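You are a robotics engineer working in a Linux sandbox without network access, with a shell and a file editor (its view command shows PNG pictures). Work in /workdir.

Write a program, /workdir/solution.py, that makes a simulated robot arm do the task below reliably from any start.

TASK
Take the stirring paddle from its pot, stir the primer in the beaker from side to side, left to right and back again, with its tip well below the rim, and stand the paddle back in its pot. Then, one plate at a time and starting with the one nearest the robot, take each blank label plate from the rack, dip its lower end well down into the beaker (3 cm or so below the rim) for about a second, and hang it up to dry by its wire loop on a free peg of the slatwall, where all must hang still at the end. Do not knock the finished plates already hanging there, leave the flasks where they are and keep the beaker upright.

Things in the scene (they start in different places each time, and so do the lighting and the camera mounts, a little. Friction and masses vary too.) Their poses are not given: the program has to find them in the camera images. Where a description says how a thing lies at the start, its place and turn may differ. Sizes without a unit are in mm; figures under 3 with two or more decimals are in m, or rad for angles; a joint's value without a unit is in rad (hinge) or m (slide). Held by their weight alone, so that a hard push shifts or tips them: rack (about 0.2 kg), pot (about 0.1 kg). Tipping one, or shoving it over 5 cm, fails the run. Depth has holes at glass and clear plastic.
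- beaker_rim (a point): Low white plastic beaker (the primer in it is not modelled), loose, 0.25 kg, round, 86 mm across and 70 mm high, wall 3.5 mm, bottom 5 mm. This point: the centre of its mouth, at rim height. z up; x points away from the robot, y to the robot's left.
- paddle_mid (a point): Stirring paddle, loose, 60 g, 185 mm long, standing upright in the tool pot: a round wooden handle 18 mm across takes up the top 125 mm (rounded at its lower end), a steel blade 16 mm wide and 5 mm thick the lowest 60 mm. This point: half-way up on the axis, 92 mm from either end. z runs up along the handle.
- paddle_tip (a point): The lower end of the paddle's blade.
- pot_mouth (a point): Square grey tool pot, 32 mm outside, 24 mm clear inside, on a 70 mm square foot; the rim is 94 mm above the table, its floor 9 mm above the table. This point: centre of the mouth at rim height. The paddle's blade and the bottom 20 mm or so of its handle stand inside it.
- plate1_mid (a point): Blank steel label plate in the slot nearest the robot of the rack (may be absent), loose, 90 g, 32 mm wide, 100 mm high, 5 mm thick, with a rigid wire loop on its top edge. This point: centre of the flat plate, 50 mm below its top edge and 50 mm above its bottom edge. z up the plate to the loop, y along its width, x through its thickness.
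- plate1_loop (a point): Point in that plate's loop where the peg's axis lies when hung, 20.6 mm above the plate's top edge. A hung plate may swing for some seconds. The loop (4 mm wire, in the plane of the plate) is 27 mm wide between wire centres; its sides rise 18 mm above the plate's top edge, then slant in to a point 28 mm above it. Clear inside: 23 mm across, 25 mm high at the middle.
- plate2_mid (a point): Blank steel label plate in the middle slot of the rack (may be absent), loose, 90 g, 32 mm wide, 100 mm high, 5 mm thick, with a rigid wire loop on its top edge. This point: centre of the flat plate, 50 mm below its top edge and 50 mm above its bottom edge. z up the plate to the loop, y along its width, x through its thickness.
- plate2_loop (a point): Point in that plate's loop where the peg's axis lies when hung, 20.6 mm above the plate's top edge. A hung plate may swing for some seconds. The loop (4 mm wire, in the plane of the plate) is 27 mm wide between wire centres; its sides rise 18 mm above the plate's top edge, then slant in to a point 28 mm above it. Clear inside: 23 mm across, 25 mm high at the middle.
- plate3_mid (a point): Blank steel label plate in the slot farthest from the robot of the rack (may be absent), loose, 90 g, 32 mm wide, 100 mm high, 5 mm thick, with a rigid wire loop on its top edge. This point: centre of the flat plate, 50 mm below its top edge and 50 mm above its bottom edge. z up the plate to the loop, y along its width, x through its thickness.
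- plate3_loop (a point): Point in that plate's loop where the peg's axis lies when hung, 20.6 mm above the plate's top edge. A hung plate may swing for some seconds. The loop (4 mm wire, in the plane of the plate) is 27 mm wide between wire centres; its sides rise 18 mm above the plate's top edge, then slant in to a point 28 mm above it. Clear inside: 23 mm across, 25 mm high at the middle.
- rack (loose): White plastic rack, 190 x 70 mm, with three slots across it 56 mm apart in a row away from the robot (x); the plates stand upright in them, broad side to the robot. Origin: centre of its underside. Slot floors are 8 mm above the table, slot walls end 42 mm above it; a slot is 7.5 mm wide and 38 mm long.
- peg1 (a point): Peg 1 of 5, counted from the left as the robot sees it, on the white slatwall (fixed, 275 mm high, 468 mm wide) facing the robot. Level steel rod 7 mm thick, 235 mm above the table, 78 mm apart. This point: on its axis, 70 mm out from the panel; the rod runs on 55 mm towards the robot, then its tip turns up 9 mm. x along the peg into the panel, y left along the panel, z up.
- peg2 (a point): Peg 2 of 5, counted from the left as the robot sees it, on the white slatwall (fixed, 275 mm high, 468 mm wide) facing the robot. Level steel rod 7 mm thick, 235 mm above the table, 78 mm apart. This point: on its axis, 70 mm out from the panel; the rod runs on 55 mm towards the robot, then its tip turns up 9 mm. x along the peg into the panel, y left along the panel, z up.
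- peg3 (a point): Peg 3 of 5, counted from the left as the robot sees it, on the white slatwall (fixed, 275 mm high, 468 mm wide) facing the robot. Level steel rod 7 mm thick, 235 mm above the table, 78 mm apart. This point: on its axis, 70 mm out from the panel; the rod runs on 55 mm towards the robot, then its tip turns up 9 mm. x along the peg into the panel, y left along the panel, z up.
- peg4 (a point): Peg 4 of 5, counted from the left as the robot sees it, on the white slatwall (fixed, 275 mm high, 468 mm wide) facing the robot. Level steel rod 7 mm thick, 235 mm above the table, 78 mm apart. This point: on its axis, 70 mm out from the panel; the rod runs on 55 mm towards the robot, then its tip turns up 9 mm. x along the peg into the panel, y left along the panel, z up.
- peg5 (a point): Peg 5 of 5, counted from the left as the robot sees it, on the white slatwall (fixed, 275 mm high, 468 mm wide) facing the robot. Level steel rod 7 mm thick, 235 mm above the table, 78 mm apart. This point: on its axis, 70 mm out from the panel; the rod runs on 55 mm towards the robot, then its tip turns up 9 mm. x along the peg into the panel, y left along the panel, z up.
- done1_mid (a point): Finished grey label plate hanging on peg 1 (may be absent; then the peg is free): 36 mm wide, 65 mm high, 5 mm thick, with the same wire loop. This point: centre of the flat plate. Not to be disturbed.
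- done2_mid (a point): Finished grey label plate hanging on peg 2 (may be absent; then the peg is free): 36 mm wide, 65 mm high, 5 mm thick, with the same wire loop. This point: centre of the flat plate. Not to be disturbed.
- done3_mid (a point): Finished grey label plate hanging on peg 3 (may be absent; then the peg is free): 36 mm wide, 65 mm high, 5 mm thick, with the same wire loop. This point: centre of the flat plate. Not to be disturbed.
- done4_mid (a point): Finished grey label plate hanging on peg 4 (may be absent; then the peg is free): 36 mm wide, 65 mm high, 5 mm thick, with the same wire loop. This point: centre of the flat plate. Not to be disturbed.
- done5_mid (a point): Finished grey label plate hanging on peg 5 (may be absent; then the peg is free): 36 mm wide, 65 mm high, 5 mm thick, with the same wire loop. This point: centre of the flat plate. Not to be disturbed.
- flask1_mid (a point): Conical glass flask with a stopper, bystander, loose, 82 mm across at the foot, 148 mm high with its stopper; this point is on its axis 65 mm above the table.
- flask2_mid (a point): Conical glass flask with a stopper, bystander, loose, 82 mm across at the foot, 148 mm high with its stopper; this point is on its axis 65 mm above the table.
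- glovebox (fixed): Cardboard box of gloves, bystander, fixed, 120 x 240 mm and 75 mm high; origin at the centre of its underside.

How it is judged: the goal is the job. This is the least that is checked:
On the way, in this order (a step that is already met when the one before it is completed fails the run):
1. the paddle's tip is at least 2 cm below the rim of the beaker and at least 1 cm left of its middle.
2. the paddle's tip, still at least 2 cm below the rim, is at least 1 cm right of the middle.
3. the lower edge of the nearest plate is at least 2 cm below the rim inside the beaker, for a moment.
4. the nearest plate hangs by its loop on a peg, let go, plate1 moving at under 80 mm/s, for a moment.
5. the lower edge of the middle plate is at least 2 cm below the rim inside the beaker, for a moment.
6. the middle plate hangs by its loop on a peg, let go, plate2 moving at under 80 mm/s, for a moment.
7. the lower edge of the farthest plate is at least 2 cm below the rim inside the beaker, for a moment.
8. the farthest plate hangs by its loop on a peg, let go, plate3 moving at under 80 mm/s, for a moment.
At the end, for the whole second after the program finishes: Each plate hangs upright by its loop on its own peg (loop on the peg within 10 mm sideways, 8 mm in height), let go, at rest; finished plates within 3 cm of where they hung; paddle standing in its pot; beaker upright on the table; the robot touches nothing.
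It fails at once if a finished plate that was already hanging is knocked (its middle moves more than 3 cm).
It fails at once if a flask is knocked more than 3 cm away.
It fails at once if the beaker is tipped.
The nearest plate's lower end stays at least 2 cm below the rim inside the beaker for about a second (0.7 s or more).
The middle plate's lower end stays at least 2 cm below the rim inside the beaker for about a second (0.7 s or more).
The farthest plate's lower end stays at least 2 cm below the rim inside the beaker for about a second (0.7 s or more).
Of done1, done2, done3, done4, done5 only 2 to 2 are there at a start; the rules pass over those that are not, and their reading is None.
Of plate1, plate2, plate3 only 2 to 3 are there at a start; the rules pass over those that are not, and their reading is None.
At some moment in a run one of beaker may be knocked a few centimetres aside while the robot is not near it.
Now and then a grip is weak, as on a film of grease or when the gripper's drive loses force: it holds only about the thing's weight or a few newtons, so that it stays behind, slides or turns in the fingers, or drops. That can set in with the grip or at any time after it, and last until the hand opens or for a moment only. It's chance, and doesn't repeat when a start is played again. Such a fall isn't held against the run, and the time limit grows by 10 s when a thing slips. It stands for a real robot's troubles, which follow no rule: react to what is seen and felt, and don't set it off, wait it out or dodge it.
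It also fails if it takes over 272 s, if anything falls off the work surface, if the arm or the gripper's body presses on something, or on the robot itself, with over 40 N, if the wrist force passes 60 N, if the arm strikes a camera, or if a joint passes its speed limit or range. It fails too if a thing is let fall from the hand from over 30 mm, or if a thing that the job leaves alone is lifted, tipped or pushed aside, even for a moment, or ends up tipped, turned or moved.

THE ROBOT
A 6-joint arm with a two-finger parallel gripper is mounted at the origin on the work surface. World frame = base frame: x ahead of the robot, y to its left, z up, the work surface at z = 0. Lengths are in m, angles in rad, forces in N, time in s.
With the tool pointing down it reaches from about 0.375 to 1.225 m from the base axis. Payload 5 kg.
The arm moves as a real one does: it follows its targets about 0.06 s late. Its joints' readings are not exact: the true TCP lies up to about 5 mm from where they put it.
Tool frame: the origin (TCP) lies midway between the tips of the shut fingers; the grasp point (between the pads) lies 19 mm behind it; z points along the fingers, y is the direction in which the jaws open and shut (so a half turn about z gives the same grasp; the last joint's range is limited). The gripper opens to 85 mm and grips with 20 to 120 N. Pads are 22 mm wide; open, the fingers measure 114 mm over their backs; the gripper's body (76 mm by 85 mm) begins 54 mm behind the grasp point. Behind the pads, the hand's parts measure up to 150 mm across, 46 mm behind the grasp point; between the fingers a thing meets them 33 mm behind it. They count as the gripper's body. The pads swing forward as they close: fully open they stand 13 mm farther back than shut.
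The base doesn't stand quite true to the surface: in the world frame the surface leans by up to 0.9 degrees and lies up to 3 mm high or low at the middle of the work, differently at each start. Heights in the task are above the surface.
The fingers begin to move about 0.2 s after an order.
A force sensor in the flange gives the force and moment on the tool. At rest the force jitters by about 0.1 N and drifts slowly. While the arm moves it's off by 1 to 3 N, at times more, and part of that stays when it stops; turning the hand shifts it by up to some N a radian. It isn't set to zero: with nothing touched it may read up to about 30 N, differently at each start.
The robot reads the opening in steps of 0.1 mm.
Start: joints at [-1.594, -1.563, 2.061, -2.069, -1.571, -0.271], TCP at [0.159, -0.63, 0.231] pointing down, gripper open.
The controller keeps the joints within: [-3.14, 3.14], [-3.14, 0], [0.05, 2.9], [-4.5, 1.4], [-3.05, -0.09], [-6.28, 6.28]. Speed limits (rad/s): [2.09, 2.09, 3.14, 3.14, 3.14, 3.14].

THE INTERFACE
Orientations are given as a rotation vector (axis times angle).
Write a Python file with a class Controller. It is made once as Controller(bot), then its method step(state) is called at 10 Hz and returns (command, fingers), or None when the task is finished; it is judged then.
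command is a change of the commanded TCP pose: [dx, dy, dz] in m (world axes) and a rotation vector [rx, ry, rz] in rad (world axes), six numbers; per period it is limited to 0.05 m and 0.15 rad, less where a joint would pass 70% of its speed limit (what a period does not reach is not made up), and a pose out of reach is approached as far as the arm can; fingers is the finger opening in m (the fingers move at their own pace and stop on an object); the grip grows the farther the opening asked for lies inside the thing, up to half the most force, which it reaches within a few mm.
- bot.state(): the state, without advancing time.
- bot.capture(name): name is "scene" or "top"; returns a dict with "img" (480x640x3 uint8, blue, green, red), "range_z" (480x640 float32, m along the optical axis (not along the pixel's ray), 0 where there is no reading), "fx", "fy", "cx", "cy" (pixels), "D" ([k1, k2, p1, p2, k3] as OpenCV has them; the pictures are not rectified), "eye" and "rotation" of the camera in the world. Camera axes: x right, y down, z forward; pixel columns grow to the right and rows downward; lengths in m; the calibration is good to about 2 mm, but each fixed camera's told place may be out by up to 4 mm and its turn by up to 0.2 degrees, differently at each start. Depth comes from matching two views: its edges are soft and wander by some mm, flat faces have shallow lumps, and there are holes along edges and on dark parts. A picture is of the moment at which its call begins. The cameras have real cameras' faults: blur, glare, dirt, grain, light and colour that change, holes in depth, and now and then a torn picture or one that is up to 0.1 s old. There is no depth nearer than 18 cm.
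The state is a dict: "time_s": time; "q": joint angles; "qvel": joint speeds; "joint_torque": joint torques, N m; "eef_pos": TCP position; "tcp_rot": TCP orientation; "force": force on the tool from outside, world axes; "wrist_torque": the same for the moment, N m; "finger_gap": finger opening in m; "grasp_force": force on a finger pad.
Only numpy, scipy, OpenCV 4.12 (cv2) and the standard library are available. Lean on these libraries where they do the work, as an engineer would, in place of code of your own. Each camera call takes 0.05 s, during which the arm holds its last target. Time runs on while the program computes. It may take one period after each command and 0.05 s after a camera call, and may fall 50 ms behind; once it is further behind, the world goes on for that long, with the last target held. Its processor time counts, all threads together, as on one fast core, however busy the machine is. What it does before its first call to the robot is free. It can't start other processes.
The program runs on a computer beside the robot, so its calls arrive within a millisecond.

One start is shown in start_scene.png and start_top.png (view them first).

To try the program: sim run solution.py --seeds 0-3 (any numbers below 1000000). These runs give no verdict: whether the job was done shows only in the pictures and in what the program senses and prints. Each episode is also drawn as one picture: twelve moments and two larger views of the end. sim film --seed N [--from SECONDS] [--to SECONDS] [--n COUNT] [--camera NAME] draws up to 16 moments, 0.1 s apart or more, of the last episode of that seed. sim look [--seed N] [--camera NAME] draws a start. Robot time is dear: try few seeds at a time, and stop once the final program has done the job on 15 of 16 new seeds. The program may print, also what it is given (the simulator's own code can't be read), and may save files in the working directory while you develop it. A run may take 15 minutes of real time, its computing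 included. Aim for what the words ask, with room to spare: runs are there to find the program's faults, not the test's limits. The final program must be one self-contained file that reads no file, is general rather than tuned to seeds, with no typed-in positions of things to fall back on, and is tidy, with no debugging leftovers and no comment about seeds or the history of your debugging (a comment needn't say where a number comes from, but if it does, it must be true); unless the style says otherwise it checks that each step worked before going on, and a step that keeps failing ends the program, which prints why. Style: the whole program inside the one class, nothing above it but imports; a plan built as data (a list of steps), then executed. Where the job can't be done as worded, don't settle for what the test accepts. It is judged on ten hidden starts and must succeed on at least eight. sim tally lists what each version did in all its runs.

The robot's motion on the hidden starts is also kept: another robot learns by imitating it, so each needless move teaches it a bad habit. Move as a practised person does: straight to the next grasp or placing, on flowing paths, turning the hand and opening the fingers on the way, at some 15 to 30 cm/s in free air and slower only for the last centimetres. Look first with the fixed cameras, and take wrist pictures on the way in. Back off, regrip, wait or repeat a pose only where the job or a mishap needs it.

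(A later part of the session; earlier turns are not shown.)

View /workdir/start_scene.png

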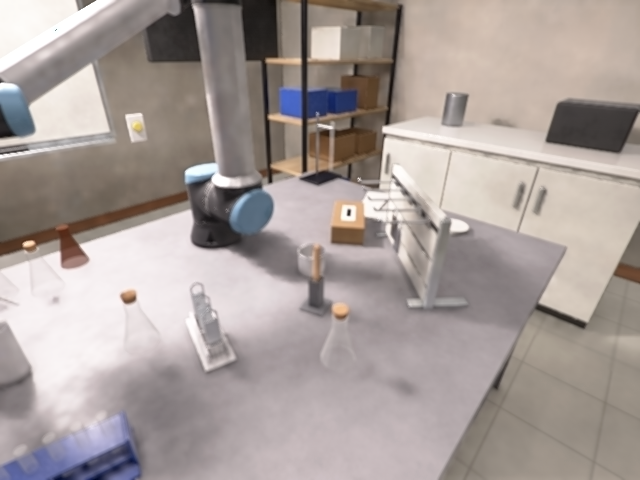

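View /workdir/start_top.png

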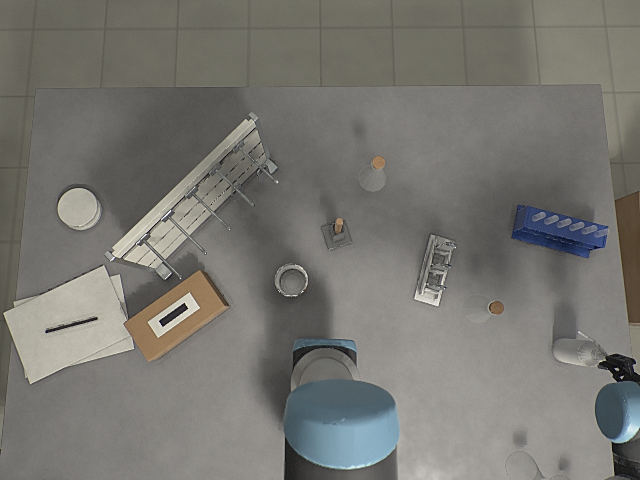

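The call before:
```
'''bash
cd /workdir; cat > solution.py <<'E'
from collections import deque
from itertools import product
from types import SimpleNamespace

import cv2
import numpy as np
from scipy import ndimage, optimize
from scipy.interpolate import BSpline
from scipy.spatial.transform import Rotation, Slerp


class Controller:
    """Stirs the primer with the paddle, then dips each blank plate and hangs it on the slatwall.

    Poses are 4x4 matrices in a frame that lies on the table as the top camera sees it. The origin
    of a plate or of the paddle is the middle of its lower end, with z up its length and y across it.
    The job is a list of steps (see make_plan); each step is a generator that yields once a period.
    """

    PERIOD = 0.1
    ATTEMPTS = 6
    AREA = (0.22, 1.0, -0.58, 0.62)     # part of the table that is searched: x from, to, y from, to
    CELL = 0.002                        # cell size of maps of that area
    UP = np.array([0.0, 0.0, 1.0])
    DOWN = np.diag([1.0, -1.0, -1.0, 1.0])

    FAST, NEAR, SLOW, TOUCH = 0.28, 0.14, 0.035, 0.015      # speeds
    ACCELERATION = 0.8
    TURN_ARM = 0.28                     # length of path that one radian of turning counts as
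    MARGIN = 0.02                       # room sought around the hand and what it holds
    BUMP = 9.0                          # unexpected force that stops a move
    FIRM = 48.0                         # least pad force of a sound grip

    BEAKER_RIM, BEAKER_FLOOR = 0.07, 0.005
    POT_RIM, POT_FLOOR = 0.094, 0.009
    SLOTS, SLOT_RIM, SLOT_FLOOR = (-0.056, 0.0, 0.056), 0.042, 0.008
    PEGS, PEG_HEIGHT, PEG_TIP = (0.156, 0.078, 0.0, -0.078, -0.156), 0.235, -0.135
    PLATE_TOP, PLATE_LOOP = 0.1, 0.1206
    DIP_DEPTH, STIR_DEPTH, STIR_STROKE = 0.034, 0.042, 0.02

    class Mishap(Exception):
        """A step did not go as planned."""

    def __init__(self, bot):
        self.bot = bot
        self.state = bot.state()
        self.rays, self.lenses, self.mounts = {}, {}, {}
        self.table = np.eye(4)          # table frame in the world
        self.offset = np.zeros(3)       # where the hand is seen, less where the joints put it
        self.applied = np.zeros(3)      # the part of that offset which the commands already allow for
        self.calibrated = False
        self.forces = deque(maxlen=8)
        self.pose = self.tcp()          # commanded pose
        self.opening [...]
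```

        """Carry the held thing over the beaker and lower its end into it; returns the pose reached."""
        self.track_beaker([self.look("top"), self.look("scene")])
        towards = [self.pose] + ([self.wall @ self.DOWN] if thing.kind == "plate" else [])
        low, high = self.BEAKER_RIM - depth, self.BEAKER_RIM + (0.045 if thing.unsure else 0.028)
        place = self.choose_upright(thing, self.beaker, (low, high), towards, left)

        def end_at(z, y=0.0):
            return self.shifted(place, (0, y, z)) @ np.linalg.inv(thing.grip)

        looked = False
        way_in = [end_at(high), end_at(low + 0.01), end_at(low, left)]
        for leg, _ in self.travel(-self.UP, [(way_in, 0.12)]):
            if leg == "in" and not looked:
                looked = True
                if self.track_beaker([self.look("scene")]):
                    raise self.Mishap("the beaker has moved")
            if leg == "in" and thing.unsure:
                break
            yield
        if thing.unsure:
            self.way_out = end_at(high)
            yield from self.move(end_at(0.05), 0.06)
            yield from self.renew_grip(thing)
            yield from self.move(end_at(low, left), 0.1)
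        self.way_out = end_at(self.BEAKER_RIM + 0.015)
        return end_at(low, left)

    def renew_grip(self, thing):
        """Stand the held thing on the beaker's floor: grip it anew if need be, and feel how far it sticks out."""
        for _ in range(3):
            above = (self.pose @ thing.grip)[2, 3] - self.BEAKER_FLOOR
            touched = yield from self.probe(above + (0.001 if self.grip_is_weak() else 0.015), 3.5, 0.022)
            if not self.grip_is_weak():
                break
            yield from self.open_to(thing.width + 0.008)
            slide = (self.pose @ thing.grip)[2, 3] - self.BEAKER_FLOOR
            yield from self.move(self.raised(self.pose, -slide), 0.1)
            yield from self.close_on(thing)
            yield from self.move(self.raised(self.pose, 0.003), self.SLOW)
        if not touched:
            raise self.Mishap("the beaker's floor was not felt")
        believed = self.pose @ thing.grip
        thing.grip = np.linalg.inv(self.pose) @ self.raised(believed, self.BEAKER_FLOOR - believed[2, 3])
        thing.unsure = thing.kind == "paddle"

    def sight_paddle(self):
        """Measure with the scene camera how the paddle sits in the fingers."""
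        yield from self.wait(2)
        paddle, scene = self.paddle, self.look("scene", 3)
        believed = self.pose @ paddle.grip
        plane = np.eye(4)
        plane[:3, 1], plane[:3, 2], plane[:3, 3] = believed[:3, 2], self.pose[:3, 1], self.apply(believed, (0, 0, 0.12))
        plane[:3, 0] = np.cross(plane[:3, 1], plane[:3, 2])
        seen = self.fit_handle(scene, plane, (-0.05, 0.01), (0.014, 0, 0.3))
        side = self.side_on(scene, seen)
        end = self.outline([(0, -0.059, 0) + 0.005 * side, (0, -0.059, 0) - 0.005 * side], False)
        seen = self.fit_edges(scene, self.woodiness(scene), end, seen, (0, 0.03, 0))
        paddle.grip = np.linalg.inv(self.pose) @ seen @ np.linalg.inv(plane) @ believed

    def close_on(self, thing):
        for _ in range(3):
            self.opening = thing.width - 0.008
            for _ in range(12):
                before = self.state["finger_gap"]
                yield
                if before < thing.width + 0.004 and abs(self.state["finger_gap"] - before) < 0.0005:
                    break
            if abs(self.state["finger_gap"] - thing.width) > 0.005:
                self.held = thing.pose = None
                raise self.Mishap("the fingers did not close on it")
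            self.held = thing
            if not self.grip_is_weak():
                return
            print(f"{self.state['time_s']:.1f} s: weak grip on the {thing.name}, gripping again")
            yield from self.open_to(thing.width + 0.008)
        raise self.Mishap("the grip stays weak")

    def open_to(self, gap):
        self.held, self.opening = None, gap
        for _ in range(15):
            if self.state["finger_gap"] > gap - 0.003:
                return
            yield
        raise self.Mishap("the fingers do not open")

    def let_go(self, place):
        thing = self.held
        thing.pose, thing.fallen = place, False
        self.way_out = self.pose @ self.frame(0, 0, -0.055)
        yield from self.open_to(thing.width + 0.022)

    def recover(self, thing):
        """After a mishap: halt, then grip anew what is slipping, or look for what is lost."""
        yield from self.halt()
        if self.held and self.has_hold() and thing.pose is not None and self.grip_is_weak():
            rest = thing.pose @ np.linalg.inv(thing.grip)
            yield from self.probe(self.pose[2, 3] - rest[2, 3], 4.0, self.SLOW)
            yield from self.open_to(thing.width + 0.008)
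            yield from self.move(rest, 0.1)
            yield from self.close_on(thing)
        if self.held and not self.has_hold():
            self.held = None
            if thing.pose is not None:
                self.opening = thing.width + 0.024
                yield from self.move(self.way_out, self.NEAR)
                self.way_out = None
                if self.is_at([self.look("scene", 3)], thing, thing.pose) < 0.4:
                    thing.pose = None
                thing.fallen = thing.fallen or thing.kind == "paddle"
        if self.held is None and thing.pose is None:
            yield from self.search(thing)

    def search(self, thing):
        """Swing the arm out of the cameras' way and find where the thing has come to rest."""
        spot = self.pose[:3, 3].copy()
        self.opening = thing.width + 0.022
        self.way_out = self.pose @ self.frame(0, 0, -0.055)
        bearing = np.arctan2(spot[1], spot[0])
        for swing in (-0.8, 0.95) if bearing > -0.25 else (0.95, -0.6):
            park = self.frame(0, 0, 0, bearing + swing) @ self.frame(0.5, 0, 0.33) @ self.DOWN
            for _ in self.travel(self.UP, [([self.raised(park, -0.005), park], self.FAST)], thing):
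                yield
            self.way_out = None
            views = top, _ = [self.look("top", 8), self.look("scene", 8)]
            self.track_beaker(views)
            self.track_holders(top)
            depth = None if thing.peg is None else self.find_hanging(views, thing.peg)
            if depth is not None:
                self.hanging[thing.peg] = depth
                thing.pose = self.wall @ self.frame(depth, thing.peg, self.PEG_HEIGHT - self.PLATE_LOOP)
                return
            thing.pose = (self.find_paddle if thing.kind == "paddle" else self.find_plate)(views, spot)
            if thing.pose is not None:
                thing.fallen = True
                return
        raise self.Mishap(f"the {thing.name} is nowhere to be seen")

    def in_pot(self, paddle):
        return np.linalg.norm(self.apply(paddle.pose, (0, 0, 0.085)) - self.apply(self.pot, (0, 0, 0.094))) < 0.02

    def lift_out(self, thing):
        """Pose straight above, at which the thing is clear of whatever it stands in."""
        rim = 0.03
        for holder, reach, height in ((self.rack, 0.1, self.SLOT_RIM), (self.beaker, 0.045, self.BEAKER_RIM),
                                      (self.pot, 0.02, self.POT_RIM)):
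            if np.linalg.norm(thing.pose[:2, 3] - holder[:2, 3]) < reach:
                rim = max(rim, height)
        return self.raised(self.pose, max(rim + 0.012 - thing.pose[2, 3], 0.02))

    def has_hold(self):
        return self.state["finger_gap"] > self.held.width - 0.0055

    def grip_is_weak(self):
        return self.state["grasp_force"] < self.FIRM

    @staticmethod
    def pad_retreat(gap):
        """How far the pads stand back from their shut position at this opening."""
        return 0.057 * (0.9945 - np.sqrt(1 - (gap / 0.114 - 0.105) ** 2))

    # ------------------------------------------------------------------ choosing poses

    def cheapest(self, options, what):
        """Options are (cost, function giving clearances, result); lack of room is added to the cost."""
        best, best_cost = None, np.inf
        for cost, clearances, result in sorted(options, key=lambda option: option[0]):
            if cost >= best_cost:
                break
            room = clearances().min(0)
            cost += np.sum(3 * np.maximum(1 - room / self.MARGIN, 0) ** 2)
            if room.min() > -0.002 and cost < best_cost:
                best, best_cost = result, cost
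        if best is None:
            raise self.Mishap(f"no room {what}")
        return best

    def choose_grasp(self, thing, gap):
        """Grasp across the thing's width near its upper end, as nearly along its length as there is room for."""
        if thing.kind == "plate":
            rolls, heights = (0, np.pi), (0.097, 0.085, 0.065, 0.045)
        else:
            rolls, heights = np.radians(range(0, 360, 15)), (0.162, 0.14, 0.115)
        solids = self.solids([thing])
        options = []
        for roll, tilt, height in product(rolls, np.radians(range(-90, 91, 15)), heights[:None if thing.fallen else 1]):
            grasp = thing.pose @ self.frame(0, 0, height, roll) @ self.pitch(tilt) @ self.DOWN @ self.frame(0, 0, 0.019)
            if grasp[2, 2] > -0.6 or (thing.kind == "plate" and height > 0.09 and abs(tilt) > 0.6):
                continue
            corner = grasp[2, 3] - 0.011 * abs(grasp[2, 0]) - gap / 2 * abs(grasp[2, 1])
            on_table = corner < 0.006
            if on_table:
                if abs(grasp[2, 1]) > 0.15:
                    continue
                grasp = grasp @ self.frame(0, 0, -corner / grasp[2, 2])
            poses = [grasp, grasp @ self.frame(0, 0, -0.03), grasp @ self.frame(0, 0, -0.06), self.raised(grasp, 0.05)]
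            cost = 1.5 * abs(tilt) + 6 * (heights[0] - height) + 0.3 * self.angle(grasp, self.rack @ self.DOWN)
            options.append((cost, lambda poses=poses: self.clearances(poses, gap, solids), (grasp, on_table)))
        return self.cheapest(options, f"to grasp the {thing.name}")

    def choose_upright(self, thing, holder, heights, towards, stroke=0.0):
        """Turn about the vertical with which to lower the held thing into a holder; returns its pose at z = 0."""
        solids = self.solids([thing, "pot" if holder is self.pot else "beaker"])
        now = self.pose @ thing.grip
        eye = self.mounts["scene"][:3, 3] - holder[:3, 3]
        options = []
        for turn in np.radians(range(0, 360, 10)):
            place = self.frame(*holder[:2, 3], 0, np.arctan2(-now[0, 1], now[1, 1]) + turn)
            poses = [self.shifted(place, (0, y, z)) @ np.linalg.inv(thing.grip)
                     for z in np.linspace(*heights, 4) for y in {-stroke, stroke}]
            cost = 0.3 * sum(self.angle(poses[0], pose) ** 2 for pose in towards)
            if holder is self.pot and thing.unsure:
                cost += 6 * max(0.7 - abs(poses[0][:2, 1] @ eye[:2]) / np.linalg.norm(eye[:2]), 0)
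            options.append((cost, lambda poses=poses: self.clearances(poses, thing.width, solids, thing), place))
        return self.cheapest(options, f"to lower the {thing.name}")

    def choose_peg(self, plate):
        """A free peg, how far from the panel to leave the plate, and the hand's way along the peg."""
        options = []
        for y in (y for y in self.PEGS if y not in self.hanging):
            solids = self.solids([plate, ("peg", y)])
            peg = [solid for solid in self.solids() if solid[0] == ("peg", y)]
            for flip, tilt, depth in product((0, np.pi), (0, 0.2, 0.4), (-0.07, -0.085, -0.1)):
                def peg_at(x, above_top, lean):
                    loop = self.wall @ self.frame(*(self.peg_shift + (x, y, self.PEG_HEIGHT))) @ self.pitch(-lean)
                    return loop @ self.frame(0, 0, -self.PLATE_TOP - above_top, flip) @ np.linalg.inv(plate.grip)

                way = [peg_at(self.PEG_TIP - 0.016, 0.005, tilt), peg_at(self.PEG_TIP + 0.004, 0.005, tilt),
                       peg_at(self.PEG_TIP + 0.016, 0.009, tilt), peg_at(depth, 0.011, 0), peg_at(depth, 0.017, 0)]
                cost = (np.linalg.norm(way[0][:3, 3] - self.pose[:3, 3]) + 0.2 * self.angle(way[0], self.pose)
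                        + tilt + 5 * (-0.07 - depth))
                options.append((cost, lambda way=way, solids=solids, peg=peg: np.hstack([
                    self.clearances(way, plate.width + 0.015, solids, plate),
                    self.clearances(way, plate.width, peg) + 0.005]), (y, depth, way)))
        return self.cheapest(options, "at any peg")

    def route(self, start, away, goal, into, skip, gap):
        """Control poses of the shortest arc that leaves along `away`, arrives along `into` and keeps clear."""
        solids = self.solids([skip, self.held])
        a, b = start[:3, 3], goal[:3, 3]
        span = np.linalg.norm(b - a)
        across = np.cross(self.UP, b - a) / max(np.linalg.norm((b - a)[:2]), 1e-6)
        turn = Slerp([0, 1], Rotation.from_matrix([start[:3, :3], goal[:3, :3]]))([0, 0, 0.3, 0.7, 1, 1]).as_matrix()
        ends = self.clearances([start, goal], gap, solids, self.held)
        options = []
        for lead, rise, side in product((0.04, 0.008), (0, 0.03, 0.06, 0.1, 0.14, 0.19), (0, 0.05, -0.05, 0.11, -0.11)):
            first = a + away * min(0.03, span / 3) + self.UP * rise * (away[2] > 0.5)
            last = b - into * min(lead, span / 3) + self.UP * rise * (into[2] < -0.5)
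            middle = np.linspace(first, last, 11)[[3, 7]] + side * across
            if rise:
                middle[:, 2] = max(a[2], b[2]) + 0.02 + rise
            controls = np.tile(np.eye(4), (6, 1, 1))
            controls[:, :3, :3], controls[:, :3, 3] = turn, np.vstack([a, first, middle, last, b])

            def clearances(controls=controls):
                poses = self.spline(controls, 0.015)
                room = self.clearances(poses, gap, solids, self.held)
                # Where an end of the route is tight, it is enough to gain room while leaving it.
                for end, tight in zip((a, b), ends):
                    due = tight + 0.25 * np.linalg.norm(poses[:, :3, 3] - end, axis=1)[:, None]
                    room = np.where(room >= due - 0.002, np.maximum(room, self.MARGIN), room)
                return room

            length = np.linalg.norm(np.diff(controls[:, :3, 3], axis=0), axis=1).sum()
            options.append((length + 2 * (0.04 - lead), clearances, controls))
        return self.cheapest(options, "to get there")

    def solids(self, skip=()):
        """Everything on the table as rounded boxes: (what it belongs to, pose, half sizes, rounding radius)."""
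        at = self.frame
        solids = [("wall", self.wall @ at(0.012, 0, 0.138), (0.013, 0.234, 0.138), 0),
                  ("rack", self.rack @ at(0, 0, 0.021), (0.08, 0.024, 0.021), 0),
                  ("rack", self.rack @ at(0, 0, 0.004), (0.095, 0.035, 0.004), 0),
                  ("pot", self.pot @ at(0, 0, 0.047), (0.016, 0.016, 0.047), 0),
                  ("pot", self.pot, (0.036, 0.036, 0.005), 0)]
        solids += [("wall", self.wall @ at(0.03, y), (0.08, 0.016, 0.008), 0) for y in (-0.222, 0.222)]
        solids += [("beaker", self.beaker @ at(0, 0, 0.035, turn) @ at(0.041, 0), (0.002, 0.013, 0.035), 0)
                   for turn in np.radians(range(0, 360, 36))]
        for y in self.PEGS:
            solids += [(("peg", y), self.wall @ at(-0.063, y, self.PEG_HEIGHT), (0.063, 0, 0), 0.0035),
                       (("peg", y), self.wall @ at(-0.13, y, self.PEG_HEIGHT + 0.006), (0, 0, 0), 0.007)]
        solids += [("hung", self.wall @ at(x, y, 0.175), (0.003, 0.018, 0.06), 0) for y, x in self.hanging.items()]
        for place in self.flasks:
            solids += [("flask", at(*place, z), (0, 0, half), radius)
                       for z, half, radius in ((0.015, 0, 0.043), (0.06, 0, 0.031), (0.11, 0.022, 0.02))]
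        solids += [("box", at(*centre, 0, np.radians(turn)), (size[0] / 2, size[1] / 2, 0.075), 0)
                   for centre, size, turn in self.boxes]
        if self.paddle.pose is not None:
            solids.append((self.paddle, self.paddle.pose @ at(0, 0, 0.091), (0, 0, 0.085), 0.011))
        solids += [(plate, plate.pose @ at(0, 0, 0.065), (0.003, 0.016, 0.065), 0)
                   for plate in self.plates if plate.pose is not None and plate.peg not in self.hanging]
        return [solid for solid in solids if solid[0] not in skip]

    @staticmethod
    def distances(points, solids):
        """Distance from each point to each solid (last axis)."""
        poses, halves, radii = (np.array([solid[k] for solid in solids], np.float32) for k in (1, 2, 3))
        local = (points.reshape(-1, 3).astype(np.float32) - poses[:, None, :3, 3]) @ poses[:, :3, :3]
        out = np.maximum(np.abs(local) - halves[:, None], 0)
        return (np.sqrt(np.einsum("kpi,kpi->pk", out, out)) - radii).reshape(*points.shape[:-1], len(solids))

    def clearances(self, poses, gap, solids, held=None):
        """For each pose of the hand: its distance to each solid, to the table and to the arm's limits."""
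        poses = np.asarray(poses)
        balls = [(x, side * (gap / 2 + out), z, radius) for side in (-1, 1) for x in (-0.005, 0.005)
                 for out, z, radius in ((0.006, -0.007, 0.007), (0.007, -0.024, 0.007), (0.014, -0.044, 0.011))]
        fingers = len(balls)
        balls += [(0, side * (0.045 + 0.13 * gap), z, 0.018) for side in (-1, 1) for z in (-0.072, -0.095)]
        balls += [(x, y, -0.093, 0.02) for x in (-0.018, 0.018) for y in (-0.022, 0.022)]
        balls += [(0, 0, -0.125, 0.043), (0, 0, -0.18, 0.048), (0, 0, -0.235, 0.05), (0, 0, -0.29, 0.06)]
        balls = np.array(balls)
        hand = len(balls)
        if held:
            points, radius = ((self.grid([0], [-0.011, 0.011], np.linspace(0.004, 0.115, 7)), 0.005)
                              if held.kind == "plate" else (self.grid([0], [0], np.linspace(0.008, 0.176, 10)), 0.009))
            balls = np.vstack([balls, np.c_[self.apply(held.grip, points), np.full(len(points), radius)]])
        centres = balls[:, :3] @ poses[:, :3, :3].swapaxes(1, 2) + poses[:, None, :3, 3]
        to_solids = (self.distances(centres, solids) - balls[:, 3:]).min(1)
        to_table = (centres[:, fingers:, 2] - balls[fingers:, 3] + 0.01 * (np.arange(fingers, len(balls)) < hand)).min(1)
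        wrists = self.wrist(poses)
        radial = np.hypot(*(wrists[:, :2, 3] - 0.12 * wrists[:, :2, 0]).T)
        x_axis = poses[:, :3, 0]
        last_joint = np.unwrap(np.r_[self.state["q"][5], np.arctan2(-np.sum(x_axis * wrists[:, :3, 1], 1),
                                                                    np.sum(x_axis * wrists[:, :3, 0], 1))])[1:]
        return np.c_[to_solids, to_table, 0.5 * (radial - 0.225), 0.15 * (-poses[:, 2, 2] - 0.45),
                     0.05 * (5.8 - np.abs(last_joint))]

    def wrist(self, poses):
        """Frames of the last wrist housing: z against the tool's z, x along the link that carries it."""
        back = -poses[:, :3, 2]
        centre = poses[:, :3, 3] + 0.289 * back
        base = np.arctan2(centre[:, 1], centre[:, 0]) - np.arcsin(np.minimum(0.174 / np.hypot(*centre[:, :2].T), 1))
        link = np.cross(np.c_[-np.sin(base), np.cos(base), 0 * base], back)
        link /= np.linalg.norm(link, axis=1, keepdims=True)
        frames = np.tile(np.eye(4), (len(poses), 1, 1))
        frames[:, :3] = np.stack([link, np.cross(back, link), back, centre], -1)
        return frames

    # ------------------------------------------------------------------ moving

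    def travel(self, into, way_in, skip=None, gap=None):
        """Withdraw, cross over and go in, in one flowing move; yields (leg, periods left) each period."""
        entry = way_in[0][0][0]
        start = self.pose if self.way_out is None else self.way_out
        away = start[:3, 3] - self.pose[:3, 3]
        away = away / np.linalg.norm(away) if np.linalg.norm(away) > 0.003 else self.UP
        route = self.route(start, away, entry, into, skip, gap or self.state["finger_gap"])
        gentle = self.held is not None and self.held.unsure
        legs = [("out", [self.pose, start], self.NEAR), ("route", route, 0.2 if gentle else self.FAST)]
        for leg, left in self.follow(legs + [("in", *leg) for leg in way_in]):
            self.way_out = {"out": start, "route": None, "in": entry}[leg]
            if self.held and leg != "out":
                self.held.pose = None
            yield leg, left

    def move(self, goal, speed):
        for _ in self.follow([("line", [self.pose, goal], speed)]):
            yield

    def follow(self, legs):
        """Pass along legs given as (name, control poses, speed), watching grip and force."""
        samples = self.schedule(legs)
        for number, (leg, pose) in enumerate(samples):
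            self.check_grip()
            force = self.felt(np.median(list(self.forces)[:4], 0))
            if number > 3 and np.linalg.norm(force) > self.BUMP:
                self.pose = samples[number - 3][1]
                mishap = self.Mishap(f"touched something ({np.linalg.norm(force):.0f} N)")
                mishap.force = force
                raise mishap
            self.pose = pose
            yield leg, len(samples) - 1 - number

    def probe(self, distance, threshold=2.5, speed=TOUCH):
        """Lower the hand until it feels support, by `distance` at most; returns whether it did."""
        unloaded = np.median(list(self.forces)[-3:], 0)
        lowest = self.pose[2, 3] - distance
        while self.pose[2, 3] > lowest + 1e-6:
            self.pose = self.raised(self.pose, -min(speed * self.PERIOD, self.pose[2, 3] - lowest))
            yield
            self.check_grip(False)
            force = self.felt(unloaded)
            if force[2] > threshold or np.linalg.norm(force) > 2 * self.BUMP:
                self.pose = self.raised(self.pose, self.tcp()[2, 3] - self.pose[2, 3] + min(force[2] / 12000, 0.002))
                return True
        return False

    def wait(self, periods):
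        for _ in range(periods):
            yield
            self.check_grip()

    def halt(self):
        """Come to rest, and take the pose reached as the commanded one."""
        yield from range(3)
        self.pose = self.tcp()
        self.sent = self.table @ self.shifted(self.pose, -self.applied)

    def check_grip(self, strict=True):
        if self.held is None:
            return
        if not self.has_hold():
            raise self.Mishap(f"the {self.held.name} has slipped out")
        if self.grip_is_weak() and strict:
            if self.held.pose is not None:
                raise self.Mishap("the grip has gone weak")
            self.held.unsure = True

    def felt(self, unloaded):
        """Force on the hand beyond a reading, in tool axes, that was taken with no contact."""
        return self.pose[:3, :3] @ (self.forces[-1] - unloaded)

    def tcp(self):
        pose = np.eye(4)
        pose[:3, :3] = Rotation.from_rotvec(self.state["tcp_rot"]).as_matrix()
        pose[:3, 3] = self.state["eef_pos"]
        return self.shifted(np.linalg.inv(self.table) @ pose, self.applied)

    def spline(self, controls, spacing):
        """Poses along the quadratic B-spline that has these control poses."""
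        controls = np.asarray(controls)
        base = Rotation.from_matrix(controls[0, :3, :3])
        turns = (Rotation.from_matrix(controls[:, :3, :3]) * base.inv()).as_rotvec()
        points = np.c_[controls[:, :3, 3], self.TURN_ARM * turns]
        degree = min(2, len(points) - 1)
        knots = np.r_[[0] * degree, np.linspace(0, 1, len(points) - degree + 1), [1] * degree]
        length = np.linalg.norm(np.diff(points, axis=0), axis=1).sum()
        points = BSpline(knots, points, degree)(np.linspace(0, 1, 3 + int(length / spacing)))
        poses = np.tile(np.eye(4), (len(points), 1, 1))
        poses[:, :3, :3] = (Rotation.from_rotvec(points[:, 3:] / self.TURN_ARM) * base).as_matrix()
        poses[:, :3, 3] = points[:, :3]
        return poses

    def schedule(self, legs):
        """One (leg name, pose) a period, within the legs' speeds and the acceleration limit."""
        parts = [self.spline(controls, 0.002)[1:] for _, controls, _ in legs]
        leg = np.repeat(np.r_[0, np.arange(len(legs))], [1] + [len(part) for part in parts])
        poses = np.vstack([[self.pose]] + parts)
        turns = Rotation.from_matrix(poses[:, :3, :3])
        steps = np.c_[np.diff(poses[:, :3, 3], axis=0), self.TURN_ARM * (turns[1:] * turns[:-1].inv()).as_rotvec()]
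        keep = np.r_[True, np.linalg.norm(steps, axis=1) > 1e-6]
        if keep.sum() < 3:
            return []
        leg, poses, turns, steps = leg[keep], poses[keep], turns[keep], steps[keep[1:]]
        lengths = np.linalg.norm(steps, axis=1)
        bend = np.linalg.norm(np.diff(steps / lengths[:, None], axis=0), axis=1) / np.maximum(lengths[1:], 0.001)
        caps = np.array([speed for _, _, speed in legs])[leg[1:-1]] ** 2
        caps = np.r_[0, np.minimum(caps, 1.2 * self.ACCELERATION / (bend + 1e-6)), 0]
        gain = 2 * self.ACCELERATION * np.r_[0, np.cumsum(lengths)]
        speeds = np.sqrt(np.minimum(np.minimum.accumulate(caps - gain) + gain,
                                    np.minimum.accumulate((caps + gain)[::-1])[::-1] - gain).clip(0))
        times = np.r_[0, np.cumsum(2 * lengths / np.maximum(speeds[1:] + speeds[:-1], 0.01))]
        ticks = np.linspace(0, times[-1], int(np.ceil(times[-1] / self.PERIOD)) + 1)[1:]
        samples = np.tile(np.eye(4), (len(ticks), 1, 1))
        samples[:, :3, :3] = Slerp(times, turns)(ticks).as_matrix()
        samples[:, :3, 3] = np.transpose([np.interp(ticks, times, axis) for axis in poses[:, :3, 3].T])
        return [(legs[k][0], pose) for k, pose in zip(leg[np.searchsorted(times, ticks)], samples)]

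    # ------------------------------------------------------------------ finding things

    def level(self, views):
        """Lay the table frame on the mean of the planes the cameras see, and refer each camera to it."""
        def table_frame(plane):
            pose = self.frame(0, 0, plane[2])
            pose[:3, :3] = Rotation.align_vectors([[-plane[0], -plane[1], 1]], [self.UP])[0].as_matrix()
            return pose

        planes = []
        for view in views:
            points = self.slab([view], -0.025, 0.025)[::7]
            terms, keep = np.c_[points[:, :2], np.ones(len(points))], np.ones(len(points), bool)
            for _ in range(5):
                plane = np.linalg.lstsq(terms[keep], points[keep, 2], rcond=None)[0]
                error = points[:, 2] - terms @ plane
                keep = np.abs(error) < 2.5 * error[keep].std()
            planes.append(plane)
            self.remount(view, np.linalg.inv(table_frame(plane)) @ view["pose"])
        self.table = table_frame(np.mean(planes, 0))

    def align_scene(self, scene):
        """Shift the scene camera so that it sees the paddle and the beaker where the top camera does."""
        sight = self.pot[:2, 3] - scene["pose"][:2, 3]
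        sight /= np.linalg.norm(sight)
        plane = self.frame(*self.pot[:2, 3], 0.15)
        plane[:3, :3] = np.c_[(sight[1], -sight[0], 0), self.UP, (-sight[0], -sight[1], 0)]
        sideways = plane[:3, 3] - self.fit_handle(scene, plane, (-0.035, 0.04), (0.014, 0, 0))[:3, 3]
        along = (self.beaker - self.find_beaker([scene], self.beaker))[:2, 3] @ sight
        self.remount(scene, self.shifted(scene["pose"], sideways + np.r_[np.clip(along, -0.01, 0.01) * sight, 0]))

    def calibrate(self, top):
        """Measure the offset between arm and top camera on the blue cap of the wrist."""
        wrist = self.wrist(self.shifted(self.tcp(), -self.applied)[None])[0]
        ring = self.circle(1, 0, 6).reshape(-1, 3)
        cap = self.apply(wrist, np.vstack([radius * ring + (x, 0, z) + radius * slope * ring[:, :1] * self.UP
                                           for radius, x, z, slope in ((0.0415, -0.0015, 0.0523, -0.12),
                                                                       (0.0464, 0, 0.0368, -0.12),
                                                                       (0.0464, 0, 0.0247, -0.38))]))
        u, v, _ = self.project(top, cap)
        expected = cv2.moments(cv2.convexHull(np.c_[u, v].astype(np.float32)))
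        centre = np.array([expected["m10"], expected["m01"]]) / expected["m00"]
        corner = np.round(centre).astype(int) - 50
        if corner.min() < 0 or np.any(corner + 100 > top["depth"].shape[::-1]) or wrist[2, 2] < 0.85:
            return
        window = np.s_[corner[1]:corner[1] + 100, corner[0]:corner[0] + 100]
        blue = cv2.resize(top["img"][window][..., 0] - top["img"][window][..., 2], None, fx=4, fy=4)
        level = 0.4 * np.median(blue[175:225, 175:225]) + 0.6 * np.percentile(blue, 30)
        mask = cv2.morphologyEx((blue > level).astype(np.uint8), cv2.MORPH_OPEN, np.ones((13, 13), np.uint8))
        outlines = [outline for outline in cv2.findContours(mask, cv2.RETR_EXTERNAL, cv2.CHAIN_APPROX_SIMPLE)[0]
                    if cv2.pointPolygonTest(outline, (200, 200), False) > 0]
        seen = cv2.moments(outlines[0]) if outlines else {"m00": 0}
        if abs(seen["m00"] / 16 / expected["m00"] - 1) > 0.1:
            return
        pixel = (np.array([seen["m10"], seen["m01"]]) / seen["m00"] + 0.5) / 4 - 0.5 + corner
        height = self.offset[2]
        if not self.calibrated:
            local = self.apply(np.linalg.inv(wrist), self.cloud(top)[window].reshape(-1, 3))
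            local = local[(np.hypot(local[:, 0], local[:, 1]) < 0.028) & (np.abs(local[:, 2] - 0.053) < 0.02)]
            height = np.clip(np.median(local[:, 2]) - 0.0528, -0.005, 0.005) if len(local) > 50 else 0.0
        level = cap[:, 2].mean()
        shift = self.on_level(top, pixel, level + height) - self.on_level(top, centre, level)
        if np.linalg.norm(shift) < 0.015:
            self.offset = shift
            self.calibrated = True

    def find_wall(self, top):
        """Frame at the foot of the panel's face, below the middle peg, with x into the panel."""
        for blob in self.blobs(self.slab([top], 0.255, 0.295)):
            centre, size, _ = cv2.minAreaRect(blob[:, :2])
            if 0.42 < max(size) < 0.56 and min(size) < 0.07:
                break
        else:
            raise self.Mishap("no slatwall in sight")
        along = cv2.fitLine(blob[:, :2], cv2.DIST_HUBER, 0, 1e-4, 1e-4).ravel()[:2]
        normal = np.array([along[1], -along[0]])
        normal *= np.sign(normal @ centre)
        guess = self.frame(*centre, 0, np.arctan2(normal[1], normal[0]))
        local = self.apply(np.linalg.inv(guess), self.slab([top], 0.06, 0.2))
        face = np.median(local[(np.abs(local[:, 0] + 0.01) < 0.03) & (np.abs(local[:, 1]) < 0.2), 0])
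        rods = [self.outline([(-0.115, y + side, self.PEG_HEIGHT), (-0.02, y + side, self.PEG_HEIGHT)], False)
                for y in self.PEGS for side in (-0.0038, 0.0038)]
        return self.fit_edges(top, self.shade(top), np.vstack(rods), guess @ self.frame(face, 0), (0, 0.014, 0.012))

    def find_hanging(self, views, y):
        """How far along the peg at y a plate hangs, or None if the peg is free."""
        face = self.grid([0], np.linspace(-0.013, 0.013, 8), np.linspace(0.157, 0.205, 10))
        depths = np.arange(-0.12, -0.03, 0.005)
        scores = np.array([self.presence(views, self.apply(self.wall, face + (x, y, 0))) for x in depths])
        return float(np.mean(depths[scores > scores.max() - 0.15])) if scores.max() > 0.3 else None

    def find_rack(self, views):
        for blob in self.blobs(self.slab(views, 0.022, 0.05), 0.004):
            centre = np.mean(blob[:, :2], 0)
            spread, axes = np.linalg.eigh(np.cov(blob[:, :2].T))
            if len(blob) > 300 and 0.033 < spread[1] ** 0.5 < 0.06 and 0.009 < spread[0] ** 0.5 < 0.022:
                axis = axes[:, 1] * np.sign(axes[:, 1] @ centre)
                guess = self.frame(*centre, 0, np.arctan2(axis[1], axis[0]))
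                extent = np.percentile(self.apply(np.linalg.inv(guess), blob)[:, :2], [3, 97], axis=0)
                return self.fit_rack(views[0], guess @ self.frame(*extent.mean(0)))
        raise self.Mishap("no rack in sight")

    def fit_rack(self, top, guess):
        return self.fit_edges(top, self.shade(top), self.rectangle(0.095, 0.035, 0.006), guess, (0.012, 0.009, 0.12))

    def find_pot(self, views):
        """The pot's axis is that of the handle that stands in it; its turn is that of its foot."""
        blobs = self.find_wood(views, 0.16, 0.2)
        if not blobs:
            raise self.Mishap("no paddle in sight")
        top, place = views[0], np.median(blobs[0][:, :2], 0)
        sight = place - top["pose"][:2, 3]
        edges = [self.outline([(0, side, 0.13), (0, side, 0.19)], False, 0.03) for side in (-0.009, 0.009)]
        edges.append(self.circle(0.009, 0.194, 8)[[0, 1, 6, 7]])
        handle = self.fit_edges(top, self.woodiness(top), np.vstack(edges),
                                self.frame(*place, 0, np.arctan2(sight[1], sight[0])), (0.014, 0.014, 0))
        return self.fit_edges(top, self.shade(top), self.pot_edges(), handle, (0, 0, np.pi / 4))

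    def pot_edges(self):
        return np.vstack([self.rectangle(0.037, 0.037, 0.003), self.rectangle(0.012, 0.012, self.POT_RIM)])

    def track_holders(self, top):
        """Follow the rack, with the plates in it, and the pot, in case something has pushed them."""
        if self.presence([top], self.apply(self.rack, self.rectangle(0.09, 0.03, 0.008).reshape(-1, 3))) > 0.7:
            rack = self.fit_rack(top, self.rack)
            for plate in self.plates:
                if plate.pose is not None and plate.peg is None:
                    plate.pose = rack @ np.linalg.inv(self.rack) @ plate.pose
            self.rack = rack
        if self.paddle.pose is None and self.presence(
                [top], self.apply(self.pot, self.rectangle(0.034, 0.034, 0.004).reshape(-1, 3))) > 0.7:
            pot = self.fit_edges(top, self.shade(top), self.pot_edges(), self.pot, (0.012, 0.012, 0.2))
            if np.linalg.norm((pot - self.pot)[:3, 3]) > 0.002:
                self.pot = pot

    def find_beaker(self, views, near=None):
        """The beaker is a ring of points with nothing in or around it. If it is hidden, `near` is kept."""
        points = self.slab(views, 0.025, 0.075)[:, :2]
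        if near is not None:
            points = points[np.linalg.norm(points - near[:2, 3], axis=1) < 0.16]
        radius = np.hypot(*np.mgrid[-32:33, -32:33]) * self.CELL
        ring = np.abs(radius - 0.041) < 0.006
        clear = (radius < 0.028) | ((radius > 0.054) & (radius < 0.064))
        votes = cv2.filter2D(self.raster(points), -1, ring / ring.sum() - 1.5 * clear / clear.sum())
        if votes.max() < 0.09:
            if near is None:
                raise self.Mishap("no beaker in sight")
            return near
        centre = (np.array(np.unravel_index(np.argmax(votes), votes.shape)) + 0.5) * self.CELL + self.AREA[::2]
        points = points[np.abs(np.linalg.norm(points - centre, axis=1) - 0.041) < 0.01]
        fit = optimize.least_squares(lambda c: np.linalg.norm(points - c, axis=1) - 0.041, centre,
                                     loss="soft_l1", f_scale=0.003)
        return self.frame(*fit.x)

    def track_beaker(self, views):
        """Look for the beaker again; returns whether it has moved."""
        beaker = self.find_beaker(views, self.beaker)
        moved = np.linalg.norm((beaker - self.beaker)[:3, 3]) > 0.007
        if moved:
            self.beaker = beaker
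        return moved

    def find_wood(self, views, low, high):
        points = np.vstack([self.cloud(view)[self.in_area(self.cloud(view), low, high) & (self.woodiness(view) > 0.1)]
                            for view in views])
        return [blob for blob in self.blobs(points) if len(blob) >= 20]

    def fit_handle(self, view, plane, span, search):
        """Fit the sides of the paddle's handle, which runs along y of `plane`, within that plane."""
        side = 0.009 * self.side_on(view, plane)
        edges = [self.outline([(0, span[0], 0) + s, (0, span[1], 0) + s], False) for s in (side, -side)]
        return self.fit_edges(view, self.woodiness(view), np.vstack(edges), plane, search)

    @staticmethod
    def side_on(view, plane):
        """Direction, in the axes of `plane`, that is square to its y and to the line of sight."""
        side = np.cross((0, 1, 0), (plane[:3, 3] - view["pose"][:3, 3]) @ plane[:3, :3])
        return side / np.linalg.norm(side)

    def is_at(self, views, thing, pose, play=0.0):
        """From -1 to 1: whether the cameras see the thing at this pose, give or take `play`."""
        points = (self.grid([0], np.linspace(-0.012, 0.012, 8), np.linspace(0.04, 0.09, 10)) if thing.kind == "plate"
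                  else self.grid([-0.003, 0.003], [-0.003, 0.003], np.linspace(0.1, 0.16, 15)))
        return max(self.presence(views, self.apply(pose, points + (x, y, 0)))
                   for x in {-play, 0, play} for y in {-play, 0, play})

    #FALLEN

    # ------------------------------------------------------------------ pictures

    def look(self, name, frames=1):
        """The mean of some pictures from one camera."""
        shots = [self.bot.capture(name) for _ in range(frames)]
        shot = shots[0]
        count = sum((s["range_z"] > 0).astype(np.float32) for s in shots)
        depth = sum(s["range_z"] for s in shots) / np.maximum(count, 1)
        depth[count < frames / 2] = np.nan
        pose = self.frame(*shot["eye"])
        pose[:3, :3] = Rotation.from_rotvec(shot["rotation"]).as_matrix()
        if name not in self.rays:
            matrix = np.array([[shot["fx"], 0, shot["cx"]], [0, shot["fy"], shot["cy"]], [0, 0, 1]])
            self.lenses[name] = matrix, np.asarray(shot["D"], float)
            pixels = np.indices(depth.shape, np.float32)[::-1].reshape(2, -1).T
            rays = cv2.undistortPoints(pixels[:, None], *self.lenses[name]).reshape(*depth.shape, 2)
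            self.rays[name] = np.dstack([rays, np.ones_like(depth)])
        return {"name": name, "depth": depth, "pose": self.mounts.get(name, pose),
                "img": sum(s["img"].astype(np.float32) for s in shots) / frames}

    def remount(self, view, pose):
        view["pose"] = self.mounts[view["name"]] = pose
        view.pop("cloud", None)

    def cloud(self, view):
        if "cloud" not in view:
            view["cloud"] = cv2.transform(self.rays[view["name"]] * view["depth"][..., None], view["pose"][:3])
        return view["cloud"]

    def project(self, view, points):
        """Pixel columns, rows and depths of points."""
        matrix, (k1, k2, p1, p2, k3) = self.lenses[view["name"]]
        local = (points - view["pose"][:3, 3]) @ view["pose"][:3, :3]
        x, y = local[..., 0] / local[..., 2], local[..., 1] / local[..., 2]
        r2 = x * x + y * y
        radial = 1 + r2 * (k1 + r2 * (k2 + r2 * k3))
        u = matrix[0, 0] * (x * radial + 2 * p1 * x * y + p2 * (r2 + 2 * x * x)) + matrix[0, 2]
        v = matrix[1, 1] * (y * radial + 2 * p2 * x * y + p1 * (r2 + 2 * y * y)) + matrix[1, 2]
        return u, v, local[..., 2]

    def on_level(self, view, pixel, z):
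        """The point at height z that a pixel looks at."""
        ray = cv2.undistortPoints(np.reshape(pixel, (1, 1, 2)), *self.lenses[view["name"]]).ravel()
        ray, eye = view["pose"][:3, :3] @ np.r_[ray, 1], view["pose"][:3, 3]
        return eye + ray * (z - eye[2]) / ray[2]

    def behind(self, view, points):
        """How far behind each point the camera sees a surface."""
        u, v, z = self.project(view, points)
        return ndimage.map_coordinates(view["depth"], [v, u], order=0, cval=np.nan) - z

    def presence(self, views, points):
        """Near 1 if there is a surface at the points, near -1 if the cameras see past them, 0 if hidden."""
        gaps = np.concatenate([self.behind(view, points) for view in views])
        there, past = np.sum(np.abs(gaps) < 0.015), np.sum(gaps > 0.03)
        return (there - past) / (there + past + 0.1 * len(points))

    def in_area(self, points, low, high):
        x0, x1, y0, y1 = self.AREA
        return cv2.inRange(points, (x0, y0, low), (x1, y1, high)).astype(bool) & np.isfinite(points[..., 2])

    def slab(self, views, low, high):
        """The points seen between two heights."""
        return np.vstack([self.cloud(view)[self.in_area(self.cloud(view), low, high)] for view in views])

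    def cells(self, points):
        return tuple(((points[:, :2] - self.AREA[::2]) / self.CELL).astype(int).T)

    def raster(self, points):
        x0, x1, y0, y1 = self.AREA
        image = np.zeros((round((x1 - x0) / self.CELL) + 1, round((y1 - y0) / self.CELL) + 1), np.float32)
        image[self.cells(points)] = 1
        return image

    def blobs(self, points, join=0.01):
        """Groups of points that lie together as seen from above, the largest first."""
        size = 2 * round(join / self.CELL / 2) + 1
        labels = cv2.connectedComponents(cv2.dilate(self.raster(points), np.ones((size, size))).astype(np.uint8))[1]
        labels = labels[self.cells(points)]
        return sorted((points[labels == k] for k in np.flatnonzero(np.bincount(labels) > 5)), key=len, reverse=True)

    @staticmethod
    def shade(view):
        return np.log(view["img"].mean(2) + 10)

    @staticmethod
    def woodiness(view):
        blue, _, red = cv2.split(view["img"])
        tint = (red - blue) / (red + blue + 20)
        return tint - np.median(tint[::8, ::8])

    @staticmethod
    def slopes(image):
        image = cv2.GaussianBlur(image, (0, 0), 0.7)
        return [cv2.Sobel(image, cv2.CV_32F, *order, ksize=1) for order in ((1, 0), (0, 1))]

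    def contrast(self, view, slopes, pieces, poses):
        """For each pose of a model, the picture's contrast across each piece of its edges."""
        u, v, _ = self.project(view, pieces @ poses[:, None, :3, :3].swapaxes(2, 3) + poses[:, None, None, :3, 3])
        du, dv = u[..., -1:] - u[..., :1], v[..., -1:] - v[..., :1]
        gu, gv = (ndimage.map_coordinates(slope, [v, u], order=1) for slope in slopes)
        return np.abs(((gu * dv - gv * du) / (np.hypot(du, dv) + 1e-6)).mean(-1))

    def fit_edges(self, view, image, pieces, guess, spans):
        """Pose within (dx, dy, dyaw) of the guess at which the model's edges best match the picture's."""
        slopes = self.slopes(image)
        spans, steps = np.array(spans, float), np.array([0.002, 0.002, 0.025])
        for _ in range(4):
            counts = np.ceil(spans / steps - 1e-6).astype(int)
            moves = self.grid(*(np.linspace(-span, span, 2 * count + 1) for span, count in zip(spans, counts)))
            poses = guess @ np.array([self.frame(x, y, 0, yaw) for x, y, yaw in moves])
            guess = poses[np.argmax(np.sqrt(self.contrast(view, slopes, pieces, poses) + 0.02).mean(1))]
            spans, steps = np.minimum(spans, steps), steps / 2
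        return guess

    # ------------------------------------------------------------------ geometry

    @staticmethod
    def frame(x, y, z=0.0, yaw=0.0):
        c, s = np.cos(yaw), np.sin(yaw)
        return np.array([[c, -s, 0, x], [s, c, 0, y], [0, 0, 1, z], [0, 0, 0, 1.0]])

    @staticmethod
    def pitch(angle):
        c, s = np.cos(angle), np.sin(angle)
        return np.array([[c, 0, s, 0], [0, 1, 0, 0], [-s, 0, c, 0], [0, 0, 0, 1.0]])

    def shifted(self, pose, shift):
        return self.frame(*shift) @ pose

    def raised(self, pose, height):
        return self.frame(0, 0, height) @ pose

    @staticmethod
    def angle(a, b):
        return np.arccos(np.clip((np.sum(a[:3, :3] * b[:3, :3]) - 1) / 2, -1, 1))

    @staticmethod
    def apply(pose, points):
        return np.asarray(points) @ pose[:3, :3].T + pose[:3, 3]

    @staticmethod
    def grid(xs, ys, zs):
        return np.stack(np.meshgrid(xs, ys, zs, indexing="ij"), -1).reshape(-1, 3).astype(float)

    @staticmethod
    def outline(corners, closed=True, piece=0.02):
        """Straight edges, cut into pieces of six points each."""
        corners = np.array(corners, float)
        pieces = []
        for a, b in zip(corners, np.roll(corners, -1, 0) if closed else corners[1:]):
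            count = max(1, round(np.linalg.norm(b - a) / piece))
            pieces.append(np.linspace(a, b, 12 * count + 1)[1::2].reshape(count, 6, 3))
        return np.vstack(pieces)

    def rectangle(self, half_x, half_y, z):
        return self.outline([(half_x, half_y, z), (-half_x, half_y, z), (-half_x, -half_y, z), (half_x, -half_y, z)])

    @staticmethod
    def circle(radius, z, pieces=12):
        angle = np.linspace(0, 2 * np.pi, 6 * pieces, endpoint=False)
        return np.c_[radius * np.cos(angle), radius * np.sin(angle), np.full_like(angle, z)].reshape(pieces, 6, 3)
E
cat > /tmp/fallen.txt <<'E'
    def new_points(self, views, spot, wooden=False):
        """The largest group of points near a spot that were not there at the start and are nothing known."""
        found = []
        for view, before in zip(views, self.before):
            points, old = self.cloud(view), self.cloud(before)[..., 2]
            seen = np.isfinite(points[..., 2])
            height, rise = (cv2.blur(np.nan_to_num(image, nan=fill), (3, 3))
                            for image, fill in ((points[..., 2], 0), (points[..., 2] - old, 0)))
            new = seen & (height > 0.003) & ((np.abs(rise) > 0.003) | np.isnan(old)) & self.in_area(points, 0, 0.21)
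            if wooden:
                new = self.in_area(points, -0.01, 0.21) & (self.woodiness(view) > 0.1) & (new | (self.woodiness(before) < 0.06))
            found.append(points[cv2.morphologyEx(new.astype(np.uint8), cv2.MORPH_OPEN, np.ones((3, 3))) > 0])
        points = np.vstack(found)
        points = points[np.linalg.norm(points[:, :2] - spot[:2], axis=1) < 0.3]
        if not wooden:
            floor = ("beaker", self.beaker, (0, 0, 0), 0.0)
            off_floor = (np.linalg.norm(points[:, :2] - self.beaker[:2, 3], axis=1) > 0.055) | (points[:, 2] > 0.018)
            points = points[off_floor & (self.distances(points, self.solids()).min(1) > 0.008)]
        return self.blobs(points, 0.006)

    def find_plate(self, views, spot):
        """Pose of a fallen plate, from its points in depth and its edges in both pictures."""
        return None

    def find_paddle(self, views, spot):
        return None
E
python3 - <<'E'
s=open('/workdir/solution.py').read().replace("    #FALLEN\n",open('/tmp/fallen.txt').read())
open('/workdir/solution.py','w').write(s)
E
cat > dev/off.py <<'E'
# offline: survey + dry planning on recorded starts, with an ideal robot
import sys,pickle,time; sys.path.insert(0,'/workdir'); sys.path.insert(0,'/workdir/dev')
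from solution import *
np.set_printoptions(precision=3,suppress=True,linewidth=200)
class Bot:
    def __init__(s,d): s.d=d; s.i={'top':0,'scene':0}
    def capture(s,n): s.i[n]+=1; return s.d[n][(s.i[n]-1)%len(s.d[n])]
    def state(s): return s.d['state']
xy=lambda F:np.array([F[0,3],F[1,3],np.arctan2(F[1,0],F[0,0])])
def load(seed):
    c=Controller(Bot(pickle.load(open(f'/workdir/data/a{seed}.pkl','rb')))); list(c.survey(None)); return c
if __name__=='__main__':
  for s in range(16):
    t=time.process_time(); c=load(s); t=time.process_time()-t; top,sc=c.before
    p=c.fit_edges(top,c.shade(top),c.pot_edges(),c.pot,(.012,.012,.2))
    P=c.cloud(top).reshape(-1,3); m=(P[:,1]<-.4)&(P[:,0]>0.1)&(P[:,2]>.15)&(np.hypot(P[:,0]-.159,P[:,1]+.63)>.08)&(P[:,2]<.3)
    print(s,round(t,2),xy(c.wall),[p.name[-1] for p in c.plates],{k:round(v,3) for k,v in c.hanging.items()},len(c.flasks),len(c.boxes),'pot',(p-c.pot)[:2,3]*1000,'bk',[(c.find_beaker(v,c.beaker)-c.beaker)[:2,3]*1000 for v in([top],[sc])], np.percentile(P[m],[50,95],axis=0).ravel() if m.any() else None)
E
python3 dev/off.py
```

```text
Traceback (most recent call last):
  File "/workdir/dev/off.py", line 14, in <module>
    t=time.process_time(); c=load(s); t=time.process_time()-t; top,sc=c.before
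                             ~~~~^^^
  File "/workdir/dev/off.py", line 11, in load
    c=Controller(Bot(pickle.load(open(f'/workdir/data/a{seed}.pkl','rb')))); list(c.survey(None)); return c
                                                                             ~~~~^^^^^^^^^^^^^^^^
  File "/workdir/solution.py", line 112, in survey
    self.wall = self.find_wall(top)
                ~~~~~~~~~~~~~~^^^^^
  File "/workdir/solution.py", line 777, in find_wall
    centre, size, _ = cv2.minAreaRect(blob[:, :2])
                      ~~~~~~~~~~~~~~~^^^^^^^^^^^^^
cv2.error: OpenCV(4.12.0) /io/opencv/modules/imgproc/src/convhull.cpp:143: error: (-215:Assertion failed) total >= 0 && (depth == CV_32F || depth == CV_32S) in function 'convexHull'
```

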